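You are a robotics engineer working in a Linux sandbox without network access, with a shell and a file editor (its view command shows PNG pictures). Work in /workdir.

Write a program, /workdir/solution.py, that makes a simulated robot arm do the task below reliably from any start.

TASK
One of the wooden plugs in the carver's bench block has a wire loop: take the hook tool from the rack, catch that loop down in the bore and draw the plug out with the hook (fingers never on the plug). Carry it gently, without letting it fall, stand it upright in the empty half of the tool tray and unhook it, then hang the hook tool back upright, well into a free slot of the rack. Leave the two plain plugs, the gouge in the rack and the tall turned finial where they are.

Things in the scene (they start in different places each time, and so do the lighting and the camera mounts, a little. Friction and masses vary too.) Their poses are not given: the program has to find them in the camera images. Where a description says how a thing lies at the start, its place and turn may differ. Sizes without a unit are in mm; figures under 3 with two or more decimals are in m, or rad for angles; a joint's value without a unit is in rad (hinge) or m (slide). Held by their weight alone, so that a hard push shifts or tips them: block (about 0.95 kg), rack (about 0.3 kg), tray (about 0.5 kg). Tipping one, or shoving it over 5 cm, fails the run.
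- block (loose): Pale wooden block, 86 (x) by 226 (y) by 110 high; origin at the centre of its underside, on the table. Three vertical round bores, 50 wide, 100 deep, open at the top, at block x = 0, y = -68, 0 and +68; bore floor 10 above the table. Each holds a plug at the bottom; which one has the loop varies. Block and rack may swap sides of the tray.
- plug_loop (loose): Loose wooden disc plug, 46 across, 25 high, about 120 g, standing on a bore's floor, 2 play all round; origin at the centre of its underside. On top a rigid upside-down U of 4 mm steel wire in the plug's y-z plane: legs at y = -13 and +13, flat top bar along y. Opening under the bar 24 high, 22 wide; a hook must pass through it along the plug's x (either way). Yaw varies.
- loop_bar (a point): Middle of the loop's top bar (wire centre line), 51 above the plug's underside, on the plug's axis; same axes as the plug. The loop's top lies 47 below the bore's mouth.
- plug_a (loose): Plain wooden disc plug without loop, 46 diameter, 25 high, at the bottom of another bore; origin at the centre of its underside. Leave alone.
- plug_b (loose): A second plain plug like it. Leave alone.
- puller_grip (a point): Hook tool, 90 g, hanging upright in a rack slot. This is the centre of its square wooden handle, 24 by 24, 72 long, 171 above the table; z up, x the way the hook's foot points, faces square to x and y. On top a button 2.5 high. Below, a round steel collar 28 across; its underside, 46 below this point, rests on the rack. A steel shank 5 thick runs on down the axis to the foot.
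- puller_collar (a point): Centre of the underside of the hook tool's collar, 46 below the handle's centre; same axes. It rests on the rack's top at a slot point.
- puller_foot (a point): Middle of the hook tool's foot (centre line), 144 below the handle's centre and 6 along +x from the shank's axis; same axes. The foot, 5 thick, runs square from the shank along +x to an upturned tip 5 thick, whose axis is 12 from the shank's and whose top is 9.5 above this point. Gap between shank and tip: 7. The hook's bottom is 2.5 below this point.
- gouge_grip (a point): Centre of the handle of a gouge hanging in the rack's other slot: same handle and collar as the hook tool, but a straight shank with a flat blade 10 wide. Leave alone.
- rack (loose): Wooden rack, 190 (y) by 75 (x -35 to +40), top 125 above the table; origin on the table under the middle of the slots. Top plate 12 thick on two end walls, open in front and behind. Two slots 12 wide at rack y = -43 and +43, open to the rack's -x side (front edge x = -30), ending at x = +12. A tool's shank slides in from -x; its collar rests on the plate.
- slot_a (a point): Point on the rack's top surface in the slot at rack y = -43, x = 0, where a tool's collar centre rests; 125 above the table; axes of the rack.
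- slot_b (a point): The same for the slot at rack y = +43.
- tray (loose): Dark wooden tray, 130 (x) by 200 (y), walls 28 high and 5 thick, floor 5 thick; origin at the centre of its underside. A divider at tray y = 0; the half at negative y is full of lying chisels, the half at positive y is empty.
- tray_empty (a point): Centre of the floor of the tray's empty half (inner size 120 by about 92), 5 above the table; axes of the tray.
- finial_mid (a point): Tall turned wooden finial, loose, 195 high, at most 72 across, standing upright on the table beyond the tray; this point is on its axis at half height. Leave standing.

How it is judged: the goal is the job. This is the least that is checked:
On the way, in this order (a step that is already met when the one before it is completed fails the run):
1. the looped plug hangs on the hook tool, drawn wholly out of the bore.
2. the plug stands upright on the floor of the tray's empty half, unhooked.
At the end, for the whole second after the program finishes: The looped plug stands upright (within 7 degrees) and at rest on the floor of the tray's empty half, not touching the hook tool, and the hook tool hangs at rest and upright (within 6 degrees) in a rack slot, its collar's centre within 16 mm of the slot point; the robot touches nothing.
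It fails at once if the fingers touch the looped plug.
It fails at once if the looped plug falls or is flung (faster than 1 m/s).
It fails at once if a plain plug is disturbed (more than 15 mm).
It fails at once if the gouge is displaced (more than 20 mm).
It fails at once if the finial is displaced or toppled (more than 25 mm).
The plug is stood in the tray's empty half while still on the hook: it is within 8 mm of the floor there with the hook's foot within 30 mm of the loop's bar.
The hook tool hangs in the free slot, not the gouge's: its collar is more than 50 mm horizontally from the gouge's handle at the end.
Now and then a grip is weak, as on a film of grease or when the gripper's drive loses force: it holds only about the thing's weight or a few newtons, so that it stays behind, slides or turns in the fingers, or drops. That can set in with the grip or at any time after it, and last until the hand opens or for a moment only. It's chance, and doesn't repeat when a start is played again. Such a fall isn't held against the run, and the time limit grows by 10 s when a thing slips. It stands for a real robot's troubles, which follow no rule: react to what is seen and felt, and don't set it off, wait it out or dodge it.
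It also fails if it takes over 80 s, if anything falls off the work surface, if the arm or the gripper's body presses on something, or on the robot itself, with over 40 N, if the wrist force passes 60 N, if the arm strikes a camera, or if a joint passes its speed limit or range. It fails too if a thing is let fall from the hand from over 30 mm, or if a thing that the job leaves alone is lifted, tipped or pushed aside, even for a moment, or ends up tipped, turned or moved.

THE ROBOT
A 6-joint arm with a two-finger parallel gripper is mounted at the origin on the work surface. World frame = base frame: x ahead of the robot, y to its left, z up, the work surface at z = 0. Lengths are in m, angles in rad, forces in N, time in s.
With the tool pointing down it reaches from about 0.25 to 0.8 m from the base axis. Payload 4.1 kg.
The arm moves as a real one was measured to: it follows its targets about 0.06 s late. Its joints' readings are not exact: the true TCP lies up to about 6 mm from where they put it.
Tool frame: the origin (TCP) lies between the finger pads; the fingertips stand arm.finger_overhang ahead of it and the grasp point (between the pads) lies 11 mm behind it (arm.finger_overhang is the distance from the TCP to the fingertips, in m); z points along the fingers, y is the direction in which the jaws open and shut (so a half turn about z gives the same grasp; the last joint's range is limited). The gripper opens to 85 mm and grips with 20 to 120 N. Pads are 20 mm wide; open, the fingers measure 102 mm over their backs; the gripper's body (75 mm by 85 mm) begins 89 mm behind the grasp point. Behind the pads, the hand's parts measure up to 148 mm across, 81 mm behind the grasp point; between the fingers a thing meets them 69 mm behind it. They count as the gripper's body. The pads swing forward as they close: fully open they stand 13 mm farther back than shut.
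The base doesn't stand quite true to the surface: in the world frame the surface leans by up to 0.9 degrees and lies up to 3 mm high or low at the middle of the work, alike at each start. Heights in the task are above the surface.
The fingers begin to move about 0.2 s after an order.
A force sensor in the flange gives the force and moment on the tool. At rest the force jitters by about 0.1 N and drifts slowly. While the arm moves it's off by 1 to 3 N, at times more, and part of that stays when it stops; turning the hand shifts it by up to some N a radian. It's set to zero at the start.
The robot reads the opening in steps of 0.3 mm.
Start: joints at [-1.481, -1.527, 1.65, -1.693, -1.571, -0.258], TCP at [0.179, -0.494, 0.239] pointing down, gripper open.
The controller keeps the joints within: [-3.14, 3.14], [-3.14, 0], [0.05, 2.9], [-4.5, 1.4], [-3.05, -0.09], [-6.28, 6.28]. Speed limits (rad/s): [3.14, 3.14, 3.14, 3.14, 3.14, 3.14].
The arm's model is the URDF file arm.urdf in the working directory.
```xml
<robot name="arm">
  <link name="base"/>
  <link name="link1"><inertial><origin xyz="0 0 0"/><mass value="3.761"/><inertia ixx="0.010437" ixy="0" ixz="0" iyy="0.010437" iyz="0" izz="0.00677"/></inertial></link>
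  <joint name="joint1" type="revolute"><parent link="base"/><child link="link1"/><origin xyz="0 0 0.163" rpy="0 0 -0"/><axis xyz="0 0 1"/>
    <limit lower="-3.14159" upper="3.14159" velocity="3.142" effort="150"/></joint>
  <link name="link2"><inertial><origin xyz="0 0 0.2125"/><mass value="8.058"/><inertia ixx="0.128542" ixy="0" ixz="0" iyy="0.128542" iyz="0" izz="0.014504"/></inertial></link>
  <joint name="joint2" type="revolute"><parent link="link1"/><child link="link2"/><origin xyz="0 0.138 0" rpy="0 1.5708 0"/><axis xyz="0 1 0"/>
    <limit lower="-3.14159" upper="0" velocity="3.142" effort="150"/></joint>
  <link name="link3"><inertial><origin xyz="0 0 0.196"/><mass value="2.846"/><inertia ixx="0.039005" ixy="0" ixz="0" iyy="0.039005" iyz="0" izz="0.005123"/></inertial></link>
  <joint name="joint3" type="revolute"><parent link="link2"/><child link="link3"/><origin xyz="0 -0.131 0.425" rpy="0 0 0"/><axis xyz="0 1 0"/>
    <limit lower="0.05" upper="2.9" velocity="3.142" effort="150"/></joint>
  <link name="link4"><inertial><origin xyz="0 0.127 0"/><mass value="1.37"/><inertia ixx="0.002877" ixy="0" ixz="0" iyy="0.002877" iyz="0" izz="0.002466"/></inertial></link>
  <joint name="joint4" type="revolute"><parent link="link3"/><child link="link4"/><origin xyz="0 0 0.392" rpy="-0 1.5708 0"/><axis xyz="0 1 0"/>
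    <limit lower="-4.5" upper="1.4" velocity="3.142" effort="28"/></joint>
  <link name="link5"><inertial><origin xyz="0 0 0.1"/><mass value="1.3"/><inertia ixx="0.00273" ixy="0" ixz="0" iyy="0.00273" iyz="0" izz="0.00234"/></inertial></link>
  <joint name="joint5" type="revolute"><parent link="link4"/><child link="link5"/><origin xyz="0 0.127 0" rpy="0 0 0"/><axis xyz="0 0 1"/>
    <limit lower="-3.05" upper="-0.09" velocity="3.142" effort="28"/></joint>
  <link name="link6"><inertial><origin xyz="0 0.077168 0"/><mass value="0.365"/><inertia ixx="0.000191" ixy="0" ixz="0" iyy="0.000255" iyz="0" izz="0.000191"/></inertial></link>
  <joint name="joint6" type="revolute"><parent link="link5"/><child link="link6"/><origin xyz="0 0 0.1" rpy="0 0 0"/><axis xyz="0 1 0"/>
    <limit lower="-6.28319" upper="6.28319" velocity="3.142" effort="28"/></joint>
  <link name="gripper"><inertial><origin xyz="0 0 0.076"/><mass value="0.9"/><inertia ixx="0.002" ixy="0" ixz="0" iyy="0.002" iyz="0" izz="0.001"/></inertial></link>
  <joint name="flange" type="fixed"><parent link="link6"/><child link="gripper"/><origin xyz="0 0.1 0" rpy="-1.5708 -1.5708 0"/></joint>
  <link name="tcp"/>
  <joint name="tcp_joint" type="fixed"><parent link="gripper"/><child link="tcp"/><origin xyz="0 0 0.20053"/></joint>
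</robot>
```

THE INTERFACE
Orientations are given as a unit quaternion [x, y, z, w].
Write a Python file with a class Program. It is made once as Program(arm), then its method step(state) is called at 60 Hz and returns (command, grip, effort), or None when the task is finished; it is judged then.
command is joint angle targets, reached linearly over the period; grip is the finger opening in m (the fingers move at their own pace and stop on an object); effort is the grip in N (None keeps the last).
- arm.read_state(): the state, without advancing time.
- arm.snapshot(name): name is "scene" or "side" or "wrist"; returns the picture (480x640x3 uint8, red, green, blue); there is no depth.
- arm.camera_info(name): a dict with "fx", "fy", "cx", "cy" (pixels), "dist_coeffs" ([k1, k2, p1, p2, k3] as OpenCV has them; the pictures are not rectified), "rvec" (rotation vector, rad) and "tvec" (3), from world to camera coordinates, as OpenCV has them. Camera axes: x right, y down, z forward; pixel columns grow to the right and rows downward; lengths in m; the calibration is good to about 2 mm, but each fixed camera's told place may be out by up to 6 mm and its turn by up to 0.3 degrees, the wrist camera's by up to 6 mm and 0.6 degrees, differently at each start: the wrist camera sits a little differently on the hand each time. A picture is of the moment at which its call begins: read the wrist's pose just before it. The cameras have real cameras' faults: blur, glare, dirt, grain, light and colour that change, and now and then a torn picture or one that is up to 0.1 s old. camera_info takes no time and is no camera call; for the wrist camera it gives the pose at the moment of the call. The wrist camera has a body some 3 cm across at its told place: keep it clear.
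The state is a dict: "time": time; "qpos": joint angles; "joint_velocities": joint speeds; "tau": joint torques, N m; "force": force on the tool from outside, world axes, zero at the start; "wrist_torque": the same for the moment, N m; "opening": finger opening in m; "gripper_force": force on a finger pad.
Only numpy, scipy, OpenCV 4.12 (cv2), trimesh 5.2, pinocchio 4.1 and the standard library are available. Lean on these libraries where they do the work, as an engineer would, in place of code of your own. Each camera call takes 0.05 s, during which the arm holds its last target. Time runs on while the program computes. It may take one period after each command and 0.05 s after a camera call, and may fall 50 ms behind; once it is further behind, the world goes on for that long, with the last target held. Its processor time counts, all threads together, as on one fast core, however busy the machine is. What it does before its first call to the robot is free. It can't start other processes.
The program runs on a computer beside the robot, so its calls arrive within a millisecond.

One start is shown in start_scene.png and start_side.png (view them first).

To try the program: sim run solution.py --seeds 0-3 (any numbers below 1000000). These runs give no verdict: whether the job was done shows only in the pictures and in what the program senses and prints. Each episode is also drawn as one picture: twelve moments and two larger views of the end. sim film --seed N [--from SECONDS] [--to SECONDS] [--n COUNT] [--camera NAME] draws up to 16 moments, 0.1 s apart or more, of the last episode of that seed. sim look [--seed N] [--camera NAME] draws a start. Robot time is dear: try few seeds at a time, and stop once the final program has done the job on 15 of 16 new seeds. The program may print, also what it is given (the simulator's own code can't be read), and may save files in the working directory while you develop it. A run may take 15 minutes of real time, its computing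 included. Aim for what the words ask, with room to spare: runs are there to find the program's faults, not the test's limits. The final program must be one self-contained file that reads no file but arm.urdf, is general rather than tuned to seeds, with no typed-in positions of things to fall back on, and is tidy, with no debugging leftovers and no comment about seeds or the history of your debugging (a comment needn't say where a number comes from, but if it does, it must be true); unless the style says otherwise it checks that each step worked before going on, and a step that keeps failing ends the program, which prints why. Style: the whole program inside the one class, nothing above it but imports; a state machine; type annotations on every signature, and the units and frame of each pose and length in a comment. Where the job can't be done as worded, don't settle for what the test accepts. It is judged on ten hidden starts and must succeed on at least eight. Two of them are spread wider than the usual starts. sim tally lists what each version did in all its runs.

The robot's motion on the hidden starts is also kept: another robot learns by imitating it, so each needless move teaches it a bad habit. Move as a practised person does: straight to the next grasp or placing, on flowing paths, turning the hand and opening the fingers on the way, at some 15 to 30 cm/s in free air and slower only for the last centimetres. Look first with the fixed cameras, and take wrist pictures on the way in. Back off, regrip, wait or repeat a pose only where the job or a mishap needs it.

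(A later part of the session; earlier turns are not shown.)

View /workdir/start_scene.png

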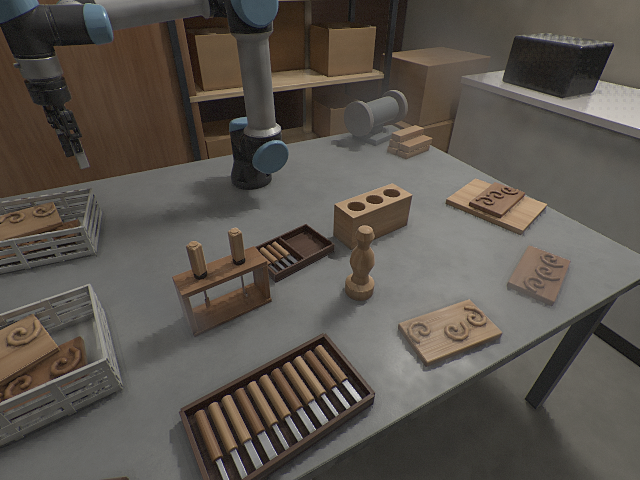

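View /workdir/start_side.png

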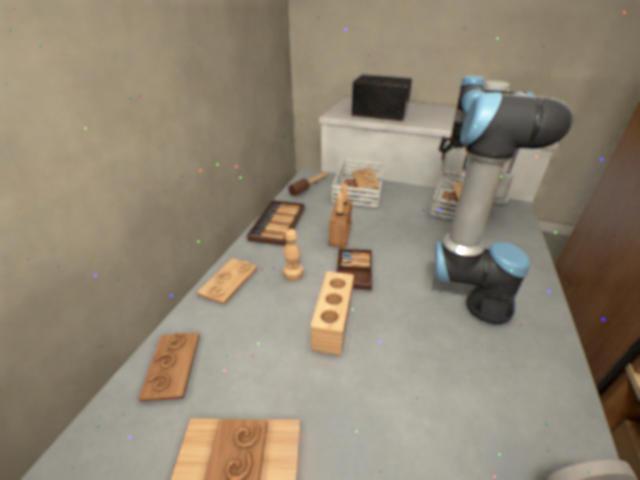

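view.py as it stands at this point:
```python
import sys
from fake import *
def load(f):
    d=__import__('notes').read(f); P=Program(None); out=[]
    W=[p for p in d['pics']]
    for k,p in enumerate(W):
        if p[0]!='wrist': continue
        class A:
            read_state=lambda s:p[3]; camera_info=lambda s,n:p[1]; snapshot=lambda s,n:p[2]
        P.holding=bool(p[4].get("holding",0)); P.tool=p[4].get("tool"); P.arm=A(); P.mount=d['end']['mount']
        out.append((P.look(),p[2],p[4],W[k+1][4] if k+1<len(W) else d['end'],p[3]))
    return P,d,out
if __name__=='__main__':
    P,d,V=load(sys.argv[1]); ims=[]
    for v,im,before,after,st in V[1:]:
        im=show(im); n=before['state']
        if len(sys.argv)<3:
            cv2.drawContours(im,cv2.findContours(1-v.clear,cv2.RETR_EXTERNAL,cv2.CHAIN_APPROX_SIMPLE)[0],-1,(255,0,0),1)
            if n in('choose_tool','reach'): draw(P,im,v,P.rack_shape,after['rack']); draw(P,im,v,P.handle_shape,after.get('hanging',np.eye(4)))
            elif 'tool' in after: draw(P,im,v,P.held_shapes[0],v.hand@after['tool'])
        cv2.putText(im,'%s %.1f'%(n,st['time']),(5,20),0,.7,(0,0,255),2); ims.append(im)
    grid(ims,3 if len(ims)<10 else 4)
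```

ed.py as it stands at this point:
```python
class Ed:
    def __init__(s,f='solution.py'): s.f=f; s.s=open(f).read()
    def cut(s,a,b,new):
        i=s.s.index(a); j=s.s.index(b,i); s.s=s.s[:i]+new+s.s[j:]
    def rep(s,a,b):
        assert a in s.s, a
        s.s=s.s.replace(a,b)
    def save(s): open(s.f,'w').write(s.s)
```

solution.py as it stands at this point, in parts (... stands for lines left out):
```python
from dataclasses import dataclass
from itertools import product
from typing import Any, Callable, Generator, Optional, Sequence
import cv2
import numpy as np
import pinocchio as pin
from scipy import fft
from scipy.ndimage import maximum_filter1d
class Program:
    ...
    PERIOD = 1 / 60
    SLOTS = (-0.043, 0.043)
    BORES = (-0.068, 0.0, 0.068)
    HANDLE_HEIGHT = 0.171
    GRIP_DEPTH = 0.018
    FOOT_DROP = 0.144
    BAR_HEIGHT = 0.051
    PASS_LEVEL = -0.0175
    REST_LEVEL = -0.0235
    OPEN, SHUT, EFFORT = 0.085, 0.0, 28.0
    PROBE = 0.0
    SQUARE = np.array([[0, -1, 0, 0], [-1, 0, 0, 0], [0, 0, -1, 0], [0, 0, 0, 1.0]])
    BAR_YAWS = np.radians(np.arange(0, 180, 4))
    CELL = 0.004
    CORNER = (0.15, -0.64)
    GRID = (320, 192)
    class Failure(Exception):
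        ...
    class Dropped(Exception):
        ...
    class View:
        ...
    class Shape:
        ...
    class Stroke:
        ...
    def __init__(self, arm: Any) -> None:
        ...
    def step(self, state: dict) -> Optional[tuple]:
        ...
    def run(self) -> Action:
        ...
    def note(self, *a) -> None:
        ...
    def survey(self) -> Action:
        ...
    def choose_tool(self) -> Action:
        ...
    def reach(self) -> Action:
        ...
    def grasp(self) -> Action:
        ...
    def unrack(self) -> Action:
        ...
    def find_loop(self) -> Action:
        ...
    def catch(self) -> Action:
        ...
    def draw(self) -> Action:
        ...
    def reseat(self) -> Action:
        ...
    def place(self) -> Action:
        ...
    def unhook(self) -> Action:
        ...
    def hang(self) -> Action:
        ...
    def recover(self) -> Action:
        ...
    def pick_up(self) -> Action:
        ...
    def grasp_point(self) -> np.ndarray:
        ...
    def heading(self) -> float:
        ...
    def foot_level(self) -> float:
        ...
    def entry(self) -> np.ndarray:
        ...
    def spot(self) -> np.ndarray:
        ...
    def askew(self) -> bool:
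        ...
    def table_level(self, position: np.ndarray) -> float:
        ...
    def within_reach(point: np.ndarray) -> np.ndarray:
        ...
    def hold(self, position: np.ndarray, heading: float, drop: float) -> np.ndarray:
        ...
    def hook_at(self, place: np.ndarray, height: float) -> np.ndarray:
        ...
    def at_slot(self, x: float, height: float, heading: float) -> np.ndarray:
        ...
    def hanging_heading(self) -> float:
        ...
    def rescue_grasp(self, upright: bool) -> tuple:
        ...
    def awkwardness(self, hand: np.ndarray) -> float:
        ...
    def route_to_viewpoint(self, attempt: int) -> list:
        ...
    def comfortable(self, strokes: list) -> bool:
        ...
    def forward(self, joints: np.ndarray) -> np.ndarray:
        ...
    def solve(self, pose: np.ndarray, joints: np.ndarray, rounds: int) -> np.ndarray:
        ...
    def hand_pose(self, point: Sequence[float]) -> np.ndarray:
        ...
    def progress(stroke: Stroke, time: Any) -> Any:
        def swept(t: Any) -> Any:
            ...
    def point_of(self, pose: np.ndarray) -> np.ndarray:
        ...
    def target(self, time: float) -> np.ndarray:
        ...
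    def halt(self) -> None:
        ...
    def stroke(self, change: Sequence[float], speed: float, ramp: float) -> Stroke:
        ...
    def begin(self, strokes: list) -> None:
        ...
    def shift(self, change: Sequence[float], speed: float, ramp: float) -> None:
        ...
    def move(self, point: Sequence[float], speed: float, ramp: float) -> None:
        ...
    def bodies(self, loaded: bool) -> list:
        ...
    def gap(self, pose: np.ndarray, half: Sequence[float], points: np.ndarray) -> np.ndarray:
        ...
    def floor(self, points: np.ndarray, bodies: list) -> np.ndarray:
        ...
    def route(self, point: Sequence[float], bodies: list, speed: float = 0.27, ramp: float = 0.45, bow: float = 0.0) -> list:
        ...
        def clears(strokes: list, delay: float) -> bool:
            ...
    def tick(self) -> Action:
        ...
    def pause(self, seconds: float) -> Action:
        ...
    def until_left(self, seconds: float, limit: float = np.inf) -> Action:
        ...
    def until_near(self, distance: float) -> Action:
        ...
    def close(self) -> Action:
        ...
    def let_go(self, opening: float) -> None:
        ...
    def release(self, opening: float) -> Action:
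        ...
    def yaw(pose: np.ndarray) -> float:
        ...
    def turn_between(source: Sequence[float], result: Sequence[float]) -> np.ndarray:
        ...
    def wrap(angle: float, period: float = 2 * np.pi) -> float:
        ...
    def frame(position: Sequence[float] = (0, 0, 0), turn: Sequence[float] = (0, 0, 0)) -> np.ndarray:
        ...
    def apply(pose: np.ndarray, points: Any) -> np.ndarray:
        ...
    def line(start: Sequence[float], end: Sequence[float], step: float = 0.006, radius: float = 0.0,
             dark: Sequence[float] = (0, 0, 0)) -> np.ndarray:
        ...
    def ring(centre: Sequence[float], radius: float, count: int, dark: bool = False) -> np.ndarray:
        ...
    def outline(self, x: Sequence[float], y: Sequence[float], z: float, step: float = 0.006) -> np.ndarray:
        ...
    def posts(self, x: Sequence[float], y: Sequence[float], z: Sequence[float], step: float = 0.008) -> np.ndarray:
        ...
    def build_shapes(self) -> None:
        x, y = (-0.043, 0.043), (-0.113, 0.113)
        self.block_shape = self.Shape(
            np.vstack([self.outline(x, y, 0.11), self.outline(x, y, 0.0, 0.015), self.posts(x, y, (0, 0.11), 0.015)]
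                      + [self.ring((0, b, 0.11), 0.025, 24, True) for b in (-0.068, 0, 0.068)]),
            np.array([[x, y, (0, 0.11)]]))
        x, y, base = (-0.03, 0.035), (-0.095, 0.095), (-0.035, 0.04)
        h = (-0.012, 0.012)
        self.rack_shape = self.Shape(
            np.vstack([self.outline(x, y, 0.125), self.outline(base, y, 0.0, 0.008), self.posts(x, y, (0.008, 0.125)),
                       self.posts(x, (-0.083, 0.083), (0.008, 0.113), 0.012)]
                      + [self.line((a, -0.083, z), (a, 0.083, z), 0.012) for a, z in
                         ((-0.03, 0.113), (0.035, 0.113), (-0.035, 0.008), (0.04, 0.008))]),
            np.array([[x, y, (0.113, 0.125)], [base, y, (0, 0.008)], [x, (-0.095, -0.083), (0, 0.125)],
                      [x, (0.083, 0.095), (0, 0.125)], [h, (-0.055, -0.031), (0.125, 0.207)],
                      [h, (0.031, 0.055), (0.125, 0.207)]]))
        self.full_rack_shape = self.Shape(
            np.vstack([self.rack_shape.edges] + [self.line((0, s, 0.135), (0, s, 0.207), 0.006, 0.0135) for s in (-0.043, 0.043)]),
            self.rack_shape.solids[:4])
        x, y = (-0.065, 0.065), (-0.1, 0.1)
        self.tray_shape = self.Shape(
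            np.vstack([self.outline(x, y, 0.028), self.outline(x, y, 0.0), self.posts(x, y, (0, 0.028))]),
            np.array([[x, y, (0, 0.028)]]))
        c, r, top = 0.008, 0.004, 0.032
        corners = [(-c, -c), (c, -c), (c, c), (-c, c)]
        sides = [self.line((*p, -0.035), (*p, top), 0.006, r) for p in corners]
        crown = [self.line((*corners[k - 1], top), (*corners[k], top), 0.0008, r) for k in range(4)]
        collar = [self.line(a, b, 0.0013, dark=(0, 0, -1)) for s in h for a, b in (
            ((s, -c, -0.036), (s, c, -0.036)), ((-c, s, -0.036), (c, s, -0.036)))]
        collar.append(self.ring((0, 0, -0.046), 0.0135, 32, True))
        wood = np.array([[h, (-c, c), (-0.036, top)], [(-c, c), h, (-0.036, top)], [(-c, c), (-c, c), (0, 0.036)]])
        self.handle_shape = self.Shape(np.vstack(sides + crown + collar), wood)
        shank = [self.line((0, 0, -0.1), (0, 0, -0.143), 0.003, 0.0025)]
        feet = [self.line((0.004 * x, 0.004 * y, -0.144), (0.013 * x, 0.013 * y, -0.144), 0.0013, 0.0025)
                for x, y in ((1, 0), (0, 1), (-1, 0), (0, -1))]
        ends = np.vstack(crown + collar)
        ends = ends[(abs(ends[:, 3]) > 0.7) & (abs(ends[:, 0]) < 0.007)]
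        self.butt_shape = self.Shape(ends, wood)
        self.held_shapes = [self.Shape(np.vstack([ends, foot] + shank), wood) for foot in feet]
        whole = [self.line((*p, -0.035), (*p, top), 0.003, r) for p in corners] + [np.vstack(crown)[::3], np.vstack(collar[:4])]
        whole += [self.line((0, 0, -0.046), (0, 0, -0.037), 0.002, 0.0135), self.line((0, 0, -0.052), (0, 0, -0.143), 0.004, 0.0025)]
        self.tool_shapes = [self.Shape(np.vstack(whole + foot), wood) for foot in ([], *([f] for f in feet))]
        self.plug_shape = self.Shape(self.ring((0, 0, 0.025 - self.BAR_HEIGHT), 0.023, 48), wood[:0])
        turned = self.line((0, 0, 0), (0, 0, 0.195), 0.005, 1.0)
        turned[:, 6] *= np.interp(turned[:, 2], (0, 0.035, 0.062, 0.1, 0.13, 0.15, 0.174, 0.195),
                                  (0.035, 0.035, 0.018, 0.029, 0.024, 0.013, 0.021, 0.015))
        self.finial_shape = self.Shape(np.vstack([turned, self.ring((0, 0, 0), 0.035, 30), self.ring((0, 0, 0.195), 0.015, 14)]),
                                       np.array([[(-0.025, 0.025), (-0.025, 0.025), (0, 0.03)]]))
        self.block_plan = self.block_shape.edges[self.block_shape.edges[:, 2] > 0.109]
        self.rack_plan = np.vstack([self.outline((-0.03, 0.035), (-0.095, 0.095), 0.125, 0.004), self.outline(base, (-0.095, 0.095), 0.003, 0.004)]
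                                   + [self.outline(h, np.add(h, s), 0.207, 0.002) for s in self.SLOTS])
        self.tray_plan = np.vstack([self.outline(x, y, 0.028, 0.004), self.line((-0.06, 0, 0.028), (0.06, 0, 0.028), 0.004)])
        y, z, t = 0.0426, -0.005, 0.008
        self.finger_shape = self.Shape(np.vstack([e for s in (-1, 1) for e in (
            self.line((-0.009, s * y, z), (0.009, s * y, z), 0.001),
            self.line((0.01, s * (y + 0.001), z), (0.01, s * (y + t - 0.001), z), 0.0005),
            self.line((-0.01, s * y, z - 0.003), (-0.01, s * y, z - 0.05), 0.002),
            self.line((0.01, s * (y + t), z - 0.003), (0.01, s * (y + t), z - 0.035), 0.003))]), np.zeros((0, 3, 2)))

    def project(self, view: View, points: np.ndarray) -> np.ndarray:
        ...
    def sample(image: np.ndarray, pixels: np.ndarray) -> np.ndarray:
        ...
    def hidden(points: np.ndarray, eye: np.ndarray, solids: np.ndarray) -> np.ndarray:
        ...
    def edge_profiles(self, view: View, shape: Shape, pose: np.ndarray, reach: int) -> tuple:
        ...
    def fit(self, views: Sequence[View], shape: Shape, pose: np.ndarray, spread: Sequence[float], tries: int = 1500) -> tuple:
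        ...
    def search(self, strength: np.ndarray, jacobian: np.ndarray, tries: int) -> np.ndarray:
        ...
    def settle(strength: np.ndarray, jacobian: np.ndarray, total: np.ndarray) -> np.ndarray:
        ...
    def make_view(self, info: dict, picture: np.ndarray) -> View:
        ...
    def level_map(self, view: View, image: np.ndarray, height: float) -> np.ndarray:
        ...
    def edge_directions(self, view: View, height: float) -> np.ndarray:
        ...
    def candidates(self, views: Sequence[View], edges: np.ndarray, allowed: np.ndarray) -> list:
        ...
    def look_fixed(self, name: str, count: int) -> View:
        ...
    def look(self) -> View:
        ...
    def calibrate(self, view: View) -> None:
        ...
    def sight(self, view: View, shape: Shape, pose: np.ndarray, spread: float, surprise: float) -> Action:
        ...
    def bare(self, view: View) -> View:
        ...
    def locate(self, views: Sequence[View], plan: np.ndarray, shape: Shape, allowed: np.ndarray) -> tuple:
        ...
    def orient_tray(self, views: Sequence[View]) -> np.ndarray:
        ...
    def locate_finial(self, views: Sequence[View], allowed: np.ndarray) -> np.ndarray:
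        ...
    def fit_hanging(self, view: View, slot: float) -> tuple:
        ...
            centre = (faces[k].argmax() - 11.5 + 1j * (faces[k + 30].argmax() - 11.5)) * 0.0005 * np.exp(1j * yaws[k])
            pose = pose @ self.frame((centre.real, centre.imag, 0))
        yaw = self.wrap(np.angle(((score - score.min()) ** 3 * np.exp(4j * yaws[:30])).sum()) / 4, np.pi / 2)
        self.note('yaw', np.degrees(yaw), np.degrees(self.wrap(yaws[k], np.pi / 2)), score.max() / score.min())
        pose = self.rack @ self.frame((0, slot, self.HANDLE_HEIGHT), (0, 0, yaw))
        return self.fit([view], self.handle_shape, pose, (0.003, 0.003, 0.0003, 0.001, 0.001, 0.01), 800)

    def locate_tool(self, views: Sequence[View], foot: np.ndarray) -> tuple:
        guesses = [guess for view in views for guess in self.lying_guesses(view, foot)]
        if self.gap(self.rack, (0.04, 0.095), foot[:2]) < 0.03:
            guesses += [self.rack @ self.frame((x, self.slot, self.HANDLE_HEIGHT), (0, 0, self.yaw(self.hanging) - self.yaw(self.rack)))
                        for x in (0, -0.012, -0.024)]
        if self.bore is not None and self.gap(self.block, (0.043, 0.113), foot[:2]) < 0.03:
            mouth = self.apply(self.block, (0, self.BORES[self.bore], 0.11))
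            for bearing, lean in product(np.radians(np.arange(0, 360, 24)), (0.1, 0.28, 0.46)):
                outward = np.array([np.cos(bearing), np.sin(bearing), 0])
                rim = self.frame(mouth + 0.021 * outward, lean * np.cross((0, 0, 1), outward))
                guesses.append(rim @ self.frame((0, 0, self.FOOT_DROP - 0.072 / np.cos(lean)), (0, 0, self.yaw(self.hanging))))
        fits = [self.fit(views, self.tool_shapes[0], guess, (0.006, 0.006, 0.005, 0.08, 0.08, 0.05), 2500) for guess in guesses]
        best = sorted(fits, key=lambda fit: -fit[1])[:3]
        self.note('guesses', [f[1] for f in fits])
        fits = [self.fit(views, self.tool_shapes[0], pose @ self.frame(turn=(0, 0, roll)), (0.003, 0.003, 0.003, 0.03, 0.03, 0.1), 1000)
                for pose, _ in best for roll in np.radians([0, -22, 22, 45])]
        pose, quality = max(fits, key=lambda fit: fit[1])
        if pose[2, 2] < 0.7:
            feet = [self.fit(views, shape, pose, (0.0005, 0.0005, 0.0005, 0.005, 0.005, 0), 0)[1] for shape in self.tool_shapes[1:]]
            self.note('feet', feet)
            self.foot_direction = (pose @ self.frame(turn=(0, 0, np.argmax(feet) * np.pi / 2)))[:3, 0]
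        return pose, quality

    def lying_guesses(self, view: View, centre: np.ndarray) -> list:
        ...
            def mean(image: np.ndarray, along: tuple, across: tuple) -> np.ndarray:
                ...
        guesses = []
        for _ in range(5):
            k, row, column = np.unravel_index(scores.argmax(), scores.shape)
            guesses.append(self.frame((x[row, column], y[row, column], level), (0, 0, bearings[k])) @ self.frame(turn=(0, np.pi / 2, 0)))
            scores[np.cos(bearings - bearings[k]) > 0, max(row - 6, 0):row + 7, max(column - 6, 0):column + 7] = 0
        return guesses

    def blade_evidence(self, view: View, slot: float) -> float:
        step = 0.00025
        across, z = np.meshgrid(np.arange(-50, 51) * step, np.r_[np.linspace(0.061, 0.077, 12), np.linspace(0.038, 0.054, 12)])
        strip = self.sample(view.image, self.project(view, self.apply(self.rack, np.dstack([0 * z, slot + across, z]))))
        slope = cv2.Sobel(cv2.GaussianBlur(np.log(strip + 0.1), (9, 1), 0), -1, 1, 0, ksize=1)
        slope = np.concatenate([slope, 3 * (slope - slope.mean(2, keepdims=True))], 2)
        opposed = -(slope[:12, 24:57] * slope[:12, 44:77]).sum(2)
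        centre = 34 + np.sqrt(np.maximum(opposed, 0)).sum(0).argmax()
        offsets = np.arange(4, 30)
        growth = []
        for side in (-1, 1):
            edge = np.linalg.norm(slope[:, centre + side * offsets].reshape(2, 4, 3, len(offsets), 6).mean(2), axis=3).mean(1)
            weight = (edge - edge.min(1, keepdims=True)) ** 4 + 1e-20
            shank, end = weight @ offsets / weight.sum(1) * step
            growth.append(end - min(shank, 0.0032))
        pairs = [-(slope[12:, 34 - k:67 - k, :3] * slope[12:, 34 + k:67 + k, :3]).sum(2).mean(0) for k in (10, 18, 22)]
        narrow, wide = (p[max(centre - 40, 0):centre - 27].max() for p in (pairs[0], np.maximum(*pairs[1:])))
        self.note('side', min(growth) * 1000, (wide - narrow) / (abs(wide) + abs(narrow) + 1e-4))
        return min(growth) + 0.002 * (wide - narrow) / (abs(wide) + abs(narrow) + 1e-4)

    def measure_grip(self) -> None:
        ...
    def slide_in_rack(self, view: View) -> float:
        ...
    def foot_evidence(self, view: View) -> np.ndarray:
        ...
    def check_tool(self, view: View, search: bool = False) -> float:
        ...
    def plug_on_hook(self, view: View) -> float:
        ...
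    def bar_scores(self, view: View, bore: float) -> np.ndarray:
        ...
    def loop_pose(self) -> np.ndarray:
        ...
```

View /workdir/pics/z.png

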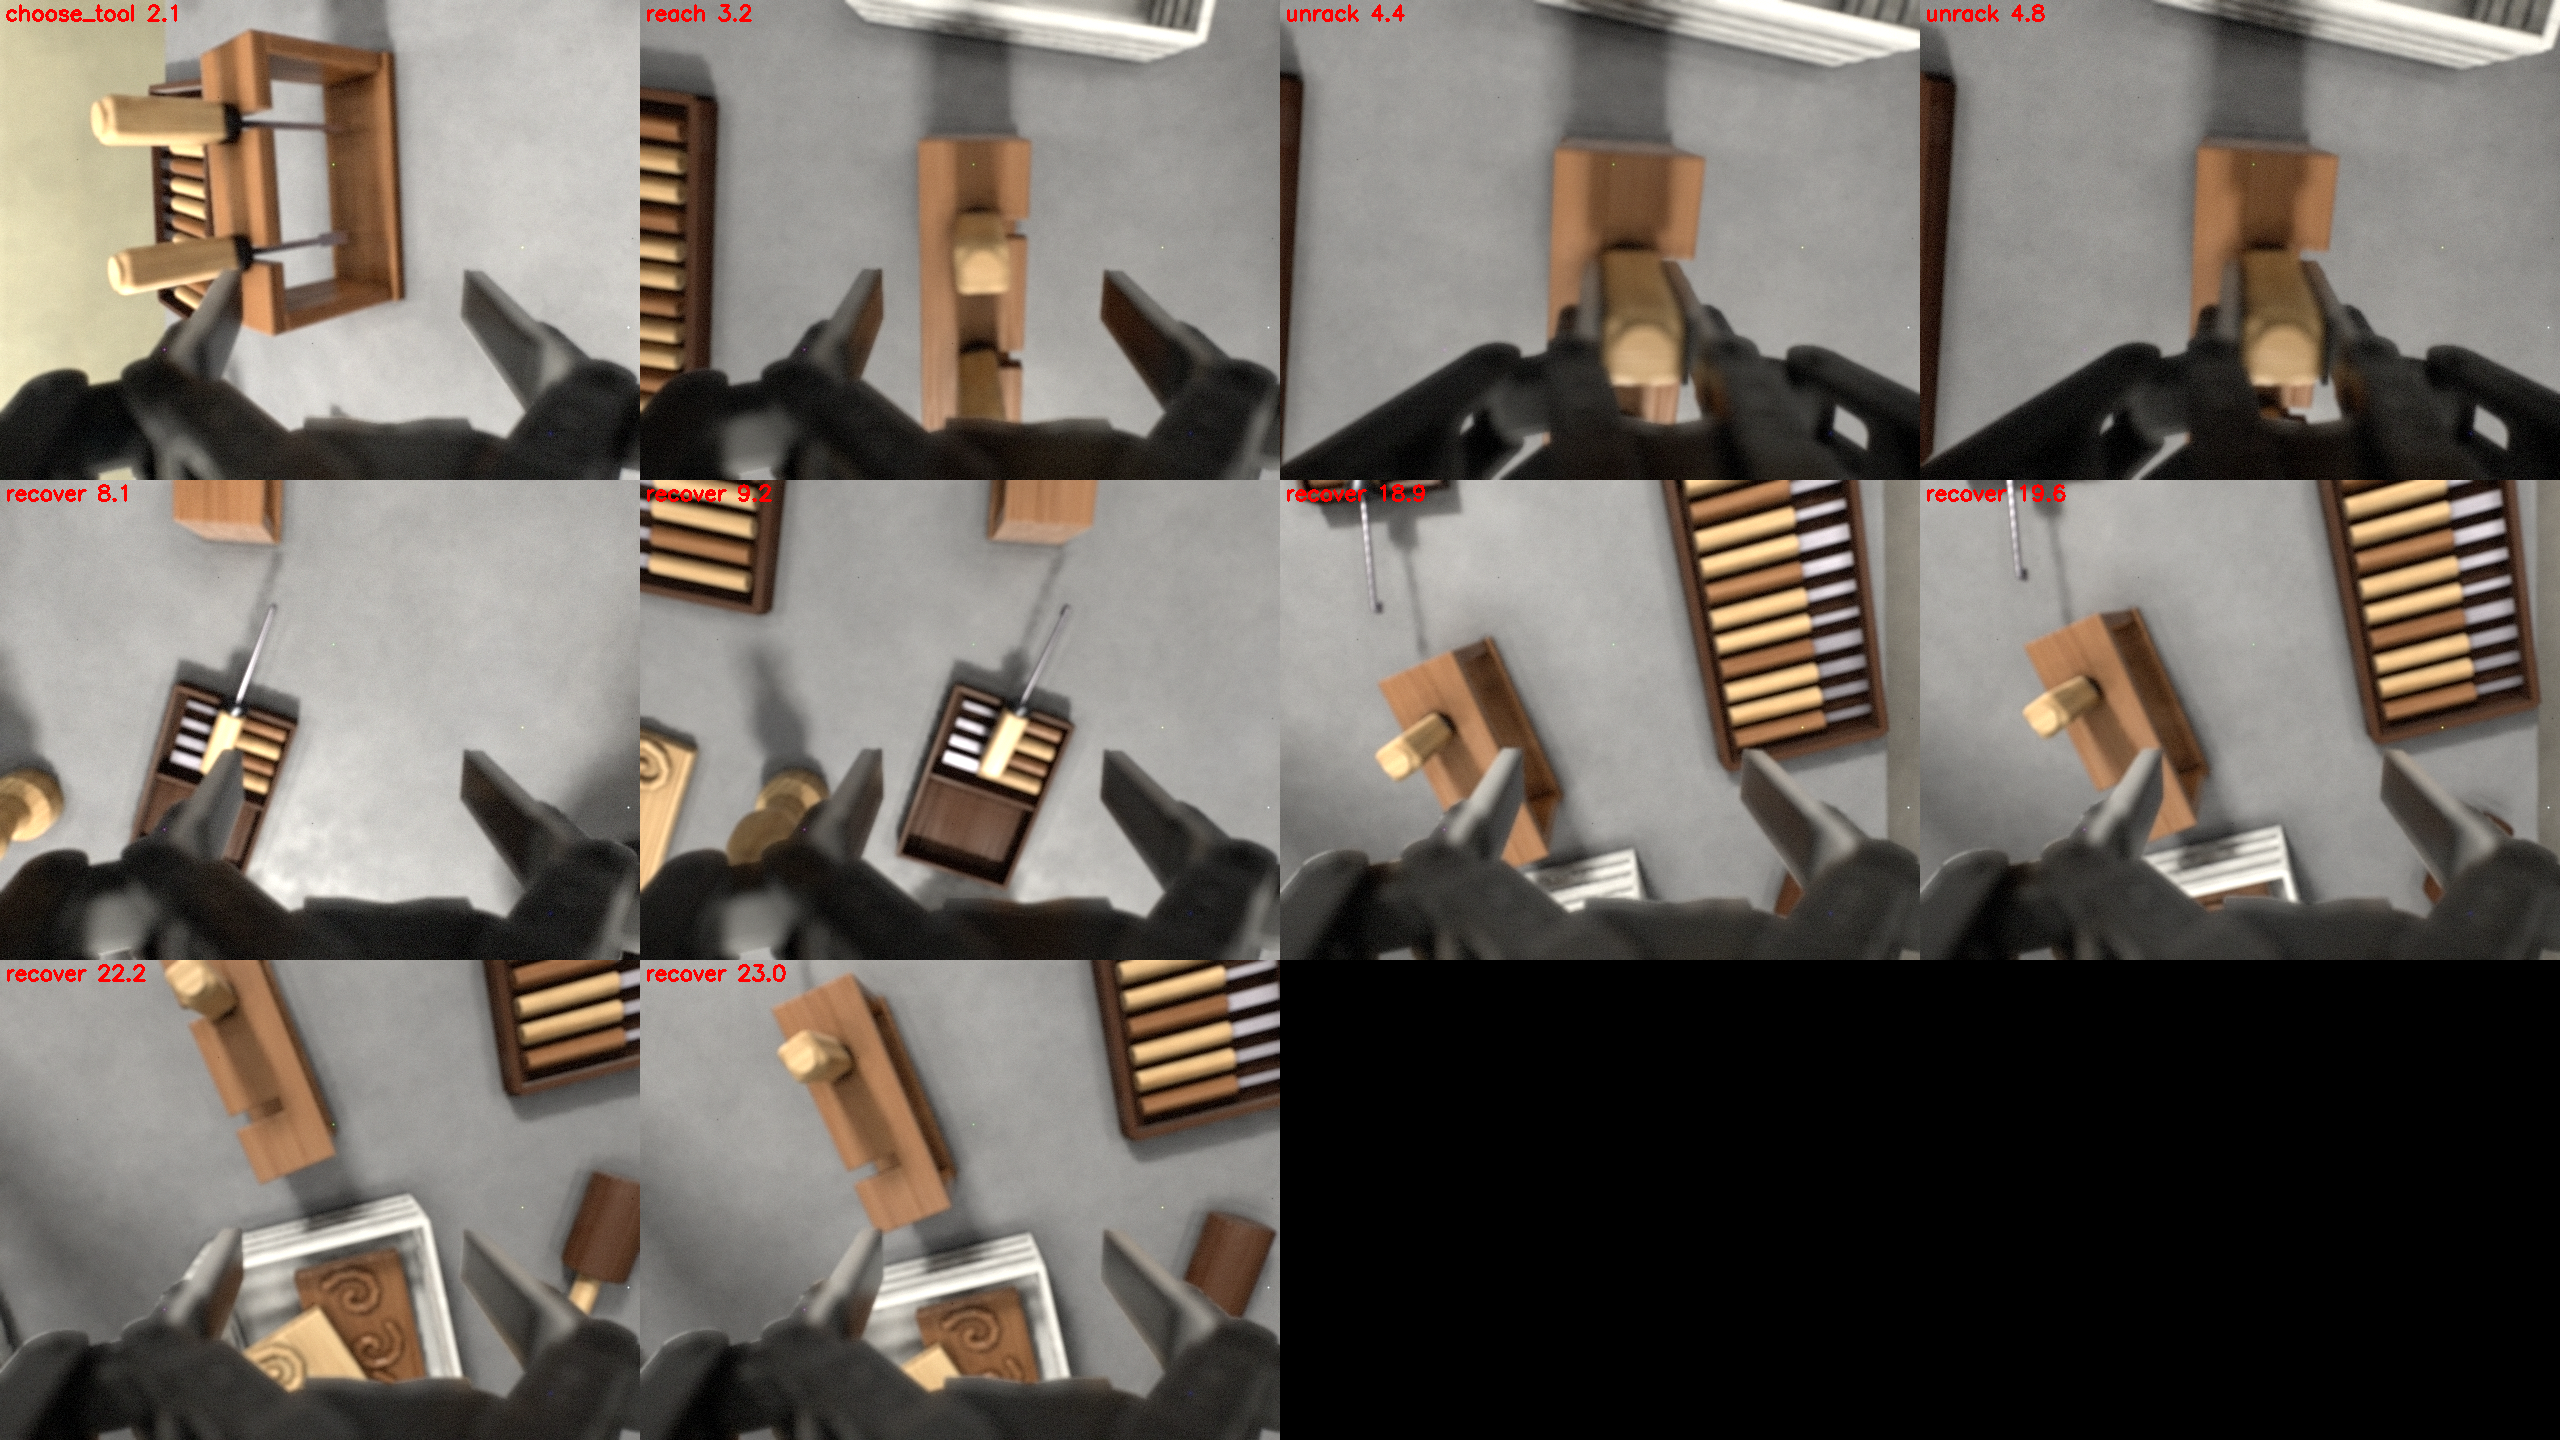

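```bash
cd /workdir && cat > lt.py <<'E'
from view import *
import time
def rec(f):
    P,d,V=load(f)
    R=[(v,im,b) for v,im,b,a,st in V if b['state']=='recover']
    b=R[0][2]
    for k in ('rack','block','tray','tool','hanging','finial','slot','loop'):
        if k in b: setattr(P,k,b[k])
    P.slot=float(P.slot); P.bore=int(b['bore']) if 'bore' in b else None
    return P,d,R
if __name__=='__main__':
  ims=[]
  for f in ('da_5','db_1','dc_9','dd_7'):
    P,d,R=rec(f)
    foot=P.apply(P.hanging,(0,0,-0.144)); print(f,len(R),foot, [ (P.project(v,np.r_[foot[:2],0]).round(), vec(v.hand)) for v,_,_ in R[:2]])
    for v,im,b in R[:2]:
        im=show(im); u=P.project(v,np.r_[foot[:2],0]).astype(int); cv2.circle(im,tuple(u),5,(0,0,255),2); ims.append(im)
  grid(ims,3)
E
python3 lt.py
```

View /workdir/pics/z.png

```text
da_5 6 [ 0.507  -0.1731  0.1451] [(array([262., 144.]), array([ 428.3, -155.5,  320.1, -180. ,   -0. ,  -72.9])), (array([400., 145.]), array([ 562.1, -114.2,  319.9,  180. ,    0. ,  -72.9]))]
db_1 1 [ 0.404  -0.1896  0.0251] [(array([713., -32.]), array([ 509. ,  222.7,  330. , -180. ,    0. ,  -44. ]))]
dc_9 1 [ 0.4581 -0.3447  0.0243] [(array([-166.,   -2.]), array([641. , 128.7, 330. , 180. ,   0. , 179.2]))]
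dd_7 1 [ 0.4011 -0.303   0.0235] [(array([730., -19.]), array([585.2,  87.9, 330. , 180. ,   0. , -52.6]))]
```

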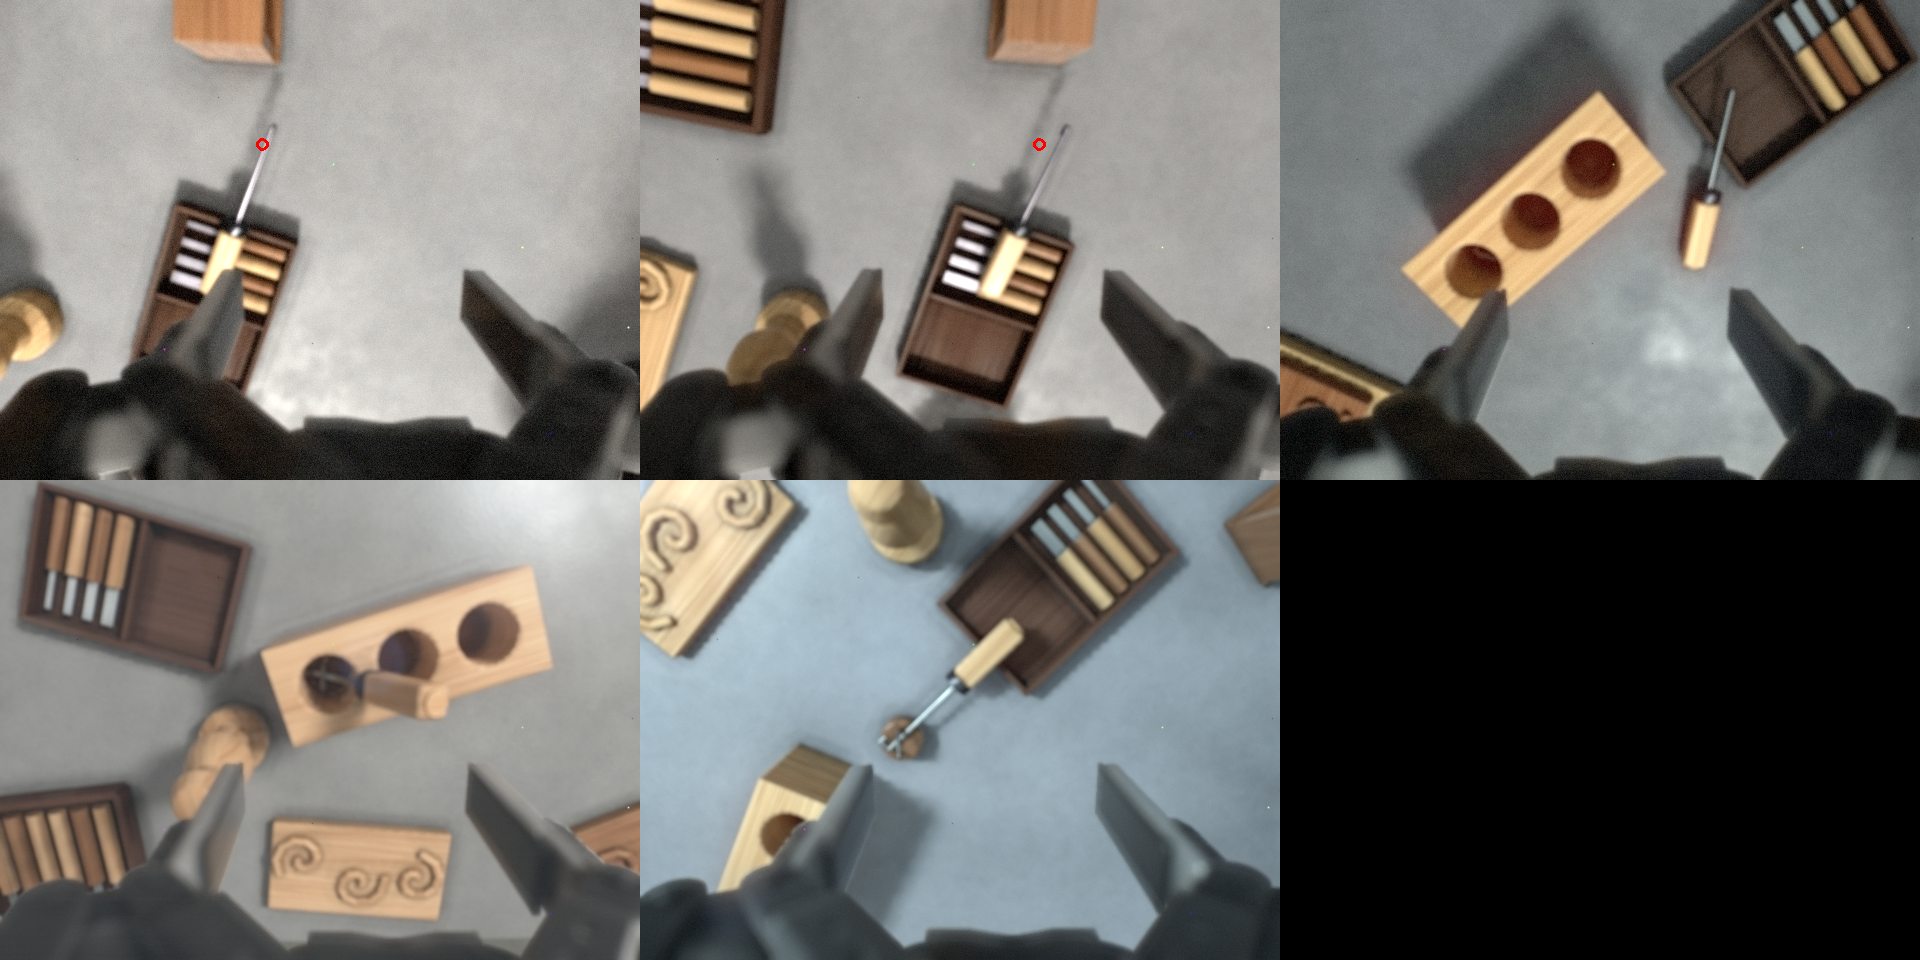

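```bash
cd /workdir && cat > e1.py <<'E'
from ed import Ed
e=Ed()
e.cut("    def locate_tool(","    def blade_evidence(",'''    def locate_tool(self, views: Sequence[View]) -> tuple:
        guesses = [guess for view in views for guess in self.lying_guesses(view)]
        if self.gap(self.rack, (0.04, 0.095), self.lost_at[:2]) < 0.03:
            guesses += [self.rack @ self.frame((x, self.slot, self.HANDLE_HEIGHT), (0, 0, self.yaw(self.hanging) - self.yaw(self.rack)))
                        for x in (0, -0.012, -0.024)]
        if self.bore is not None and self.gap(self.block, (0.043, 0.113), self.lost_at[:2]) < 0.03:
            mouth = self.apply(self.block, (0, self.BORES[self.bore], 0.11))
            for bearing, lean in product(np.radians(np.arange(0, 360, 24)), (0.1, 0.28, 0.46)):
                outward = np.array([np.cos(bearing), np.sin(bearing), 0])
                rim = self.frame(mouth + 0.021 * outward, lean * np.cross((0, 0, 1), outward))
                guesses.append(rim @ self.frame((0, 0, self.FOOT_DROP - 0.072 / np.cos(lean)), (0, 0, self.yaw(self.hanging))))
        fits = [self.fit(views, self.tool_shape, guess, (0.006, 0.006, 0.005, 0.08, 0.08, 0), 2000) for guess in guesses]
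        best = sorted(fits, key=lambda fit: -fit[1])[:3]
        self.note('guesses', [f[1] for f in fits])
        fits = [self.fit(views, self.tool_shape, pose @ self.frame(turn=(0, 0, roll)), (0.003, 0.003, 0.003, 0.03, 0.03, 0.1), 1000)
                for pose, _ in best for roll in np.radians([0, -22, 22, 45] if pose[2, 2] > 0.7 else [0])]
        return max(fits, key=lambda fit: fit[1])

    def lying_guesses(self, view: View) -> list:
        cell, half, table = 0.002, 130, self.table_level(self.lost_at)
        along, across = np.meshgrid(*[np.arange(-half, half + 1) * cell] * 2)
        centre = np.r_[self.lost_at[:2], table + 0.03]
        pixels = self.project(view, centre + np.dstack([along, across, 0 * along]))
        colour = np.log(self.sample(view.image, pixels) + 0.1)
        seen = (self.sample(view.clear, pixels) > 0) & ((pixels > 0) & (pixels < (639, 479))).all(2)
        yellow = colour[..., 1] - colour[..., 2]
        layers = np.dstack([colour.mean(2), (yellow - np.median(yellow[seen])) * seen, seen])

        def mean(image: np.ndarray, length: int, width: int, offset: int) -> np.ndarray:
            return np.roll(cv2.blur(image, (length, width)), -offset, 1)

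        peaks = []
        for bearing in range(0, 360, 3):
            turned = cv2.warpAffine(layers, cv2.getRotationMatrix2D((half, half), bearing, 1), seen.shape)
            bright, yellow, seen_here = cv2.split(turned)
            smooth = mean(bright, 5, 1, 0)
            ridge = (smooth - np.roll(smooth, 2, 0)) * (smooth - np.roll(smooth, -2, 0)) * seen_here
            shank = mean(np.clip(ridge, 0, 0.02) ** 0.5, 36, 1, -46)
            collar = mean(bright, 8, 7, -12) - mean(bright, 3, 9, -20)
            score = shank ** 2 * np.clip(mean(yellow, 30, 7, 0), 0, 0.2) * np.clip(collar, 0, 0.6)
            row, column = np.unravel_index(score.argmax(), score.shape)
            peaks.append((score[row, column], self.frame(centre, (0, 0, np.radians(bearing))), along[row, column], across[row, column]))
        _, plane, x, y = max(peaks, key=lambda peak: peak[0])
        self.note('peaks', np.array([p[0] for p in peaks]) * 1e4)
        eye, guesses = view.pose[:3, 3], []
        for handle_height, shank_height in product((0.013, 0.035, 0.057), (0.01, 0.035, 0.06)):
            rays = self.apply(plane, [(x, y, 0), (x - 0.092, y, 0)]) - eye
            handle, shank = eye + rays * ((table + np.array([handle_height, shank_height]) - eye[2]) / rays[:, 2])[:, None]
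            axis = (handle - shank) / np.linalg.norm(handle - shank)
            guesses.append(self.frame(handle, (0, 0, np.arctan2(axis[1], axis[0]))) @ self.frame(turn=(0, np.arccos(axis[2]), 0)))
        return guesses

''')
e.rep("self.tool_shapes = [self.Shape(np.vstack(whole + foot), wood) for foot in ([], *([f] for f in feet))]","self.tool_shape = self.Shape(np.vstack(whole), wood)")
e.save()
E
python3 e1.py
cat > lt2.py <<'E'
from lt import *
ims=[]
for f in sys.argv[1:] or ('da_5','db_1','dc_9','dd_7'):
    P,d,R=rec(f)
    P.lost_at=P.apply(P.hanging,(0,0,-0.144)) if f not in('db_1','dc_9','dd_7') else R[0][0].hand[:3,3]+R[0][0].hand[:3,0]*0.04
    P.note=lambda k,a: print('  ',k,np.round(a,2) if k!='peaks' else (np.argmax(a)*3,np.max(a).round(2),np.max([v for i,v in enumerate(a) if min((i-np.argmax(a))%120,(np.argmax(a)-i)%120)>4]).round(2)))
    sets=[R[i:i+2] for i in range(0,len(R),2)]
    for S in sets:
        vs=[r[0] for r in S]; t=time.process_time()
        pose,q=P.locate_tool(vs); print(f,vec(pose),pose[:3,2].round(2),q,time.process_time()-t)
        for v,im,b in S:
            im=show(im); draw(P,im,v,P.tool_shape,pose); ims.append(im)
grid(ims,3)
E
OMP_NUM_THREADS=1 python3 lt2.py
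```

View /workdir/pics/z.png

```text
   peaks (np.int64(267), np.float32(24.0), np.float32(17.62))
   peaks (np.int64(270), np.float32(24.0), np.float32(15.1))
   guesses [0.29 0.31 0.32 0.37 0.34 0.33 0.31 0.28 0.26 0.3  0.29 0.4  0.31 0.3  0.37 0.31 0.26 0.27]
da_5 [ 455.3  -45.    20.5 -167.3   68.8  102.4] [-0.02 -0.94 -0.35] 0.4025554656982422 1.166646037
   peaks (np.int64(33), np.float32(10.17), np.float32(4.01))
   peaks (np.int64(27), np.float32(8.77), np.float32(3.42))
   guesses [0.27 0.24 0.2  0.2  0.19 0.21 0.19 0.2  0.19 0.23 0.25 0.23 0.21 0.23 0.19 0.25 0.18 0.21]
da_5 [ 569.9 -301.2    8.2  -33.7   88.5   -1.3] [0.84 0.54 0.02] 0.2628821134567261 1.0150914880000002
   peaks (np.int64(198), np.float32(2.17), np.float32(1.17))
   peaks (np.int64(105), np.float32(4.82), np.float32(3.18))
   guesses [0.23 0.15 0.17 0.17 0.19 0.16 0.23 0.22 0.25 0.33 0.36 0.34 0.46 0.35 0.36 0.44 0.38 0.34]
da_5 [ 572.7 -205.1   34.8   -3.    75.6  104.8] [-0.3   0.92  0.25] 0.4829099476337433 0.9867627860000003
   peaks (np.int64(123), np.float32(24.0), np.float32(21.28))
   guesses [0.55 0.43 0.46 0.43 0.56 0.47 0.46 0.43 0.52]
db_1 [417.6 189.4  49.1   6.3  83.5 129.2] [-0.54  0.83  0.11] 0.5463036298751831 0.5526163149999999
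   peaks (np.int64(255), np.float32(4.87), np.float32(2.72))
   guesses [0.37 0.4  0.39 0.32 0.34 0.4  0.38 0.37 0.3  0.3  0.17 0.16 0.16 0.17 0.16 0.23 0.23 0.21 0.33 0.26 0.24 0.31 0.52 0.54 0.39 0.36 0.37 0.48 0.27
 0.27 0.35 0.47 0.14 0.34 0.21 0.2  0.35 0.2  0.16 0.29 0.3  0.3  0.45 0.22 0.19 0.22 0.25 0.25 0.25 0.29 0.2  0.29 0.26 0.23]
dc_9 [641.  177.3 162.2 -25.7  -2.6  -0.8] [-0.04  0.43  0.9 ] 0.6008099913597107 0.9513306310000003
   peaks (np.int64(261), np.float32(21.34), np.float32(4.81))
   guesses [0.77 0.78 0.64 0.78 0.74 0.76 0.78 0.79 0.74]
dd_7 [ 581.3   59.    23.6  -15.    72.6 -112.2] [-0.11 -0.95  0.29] 0.7826589345932007 0.5184809420000001
```

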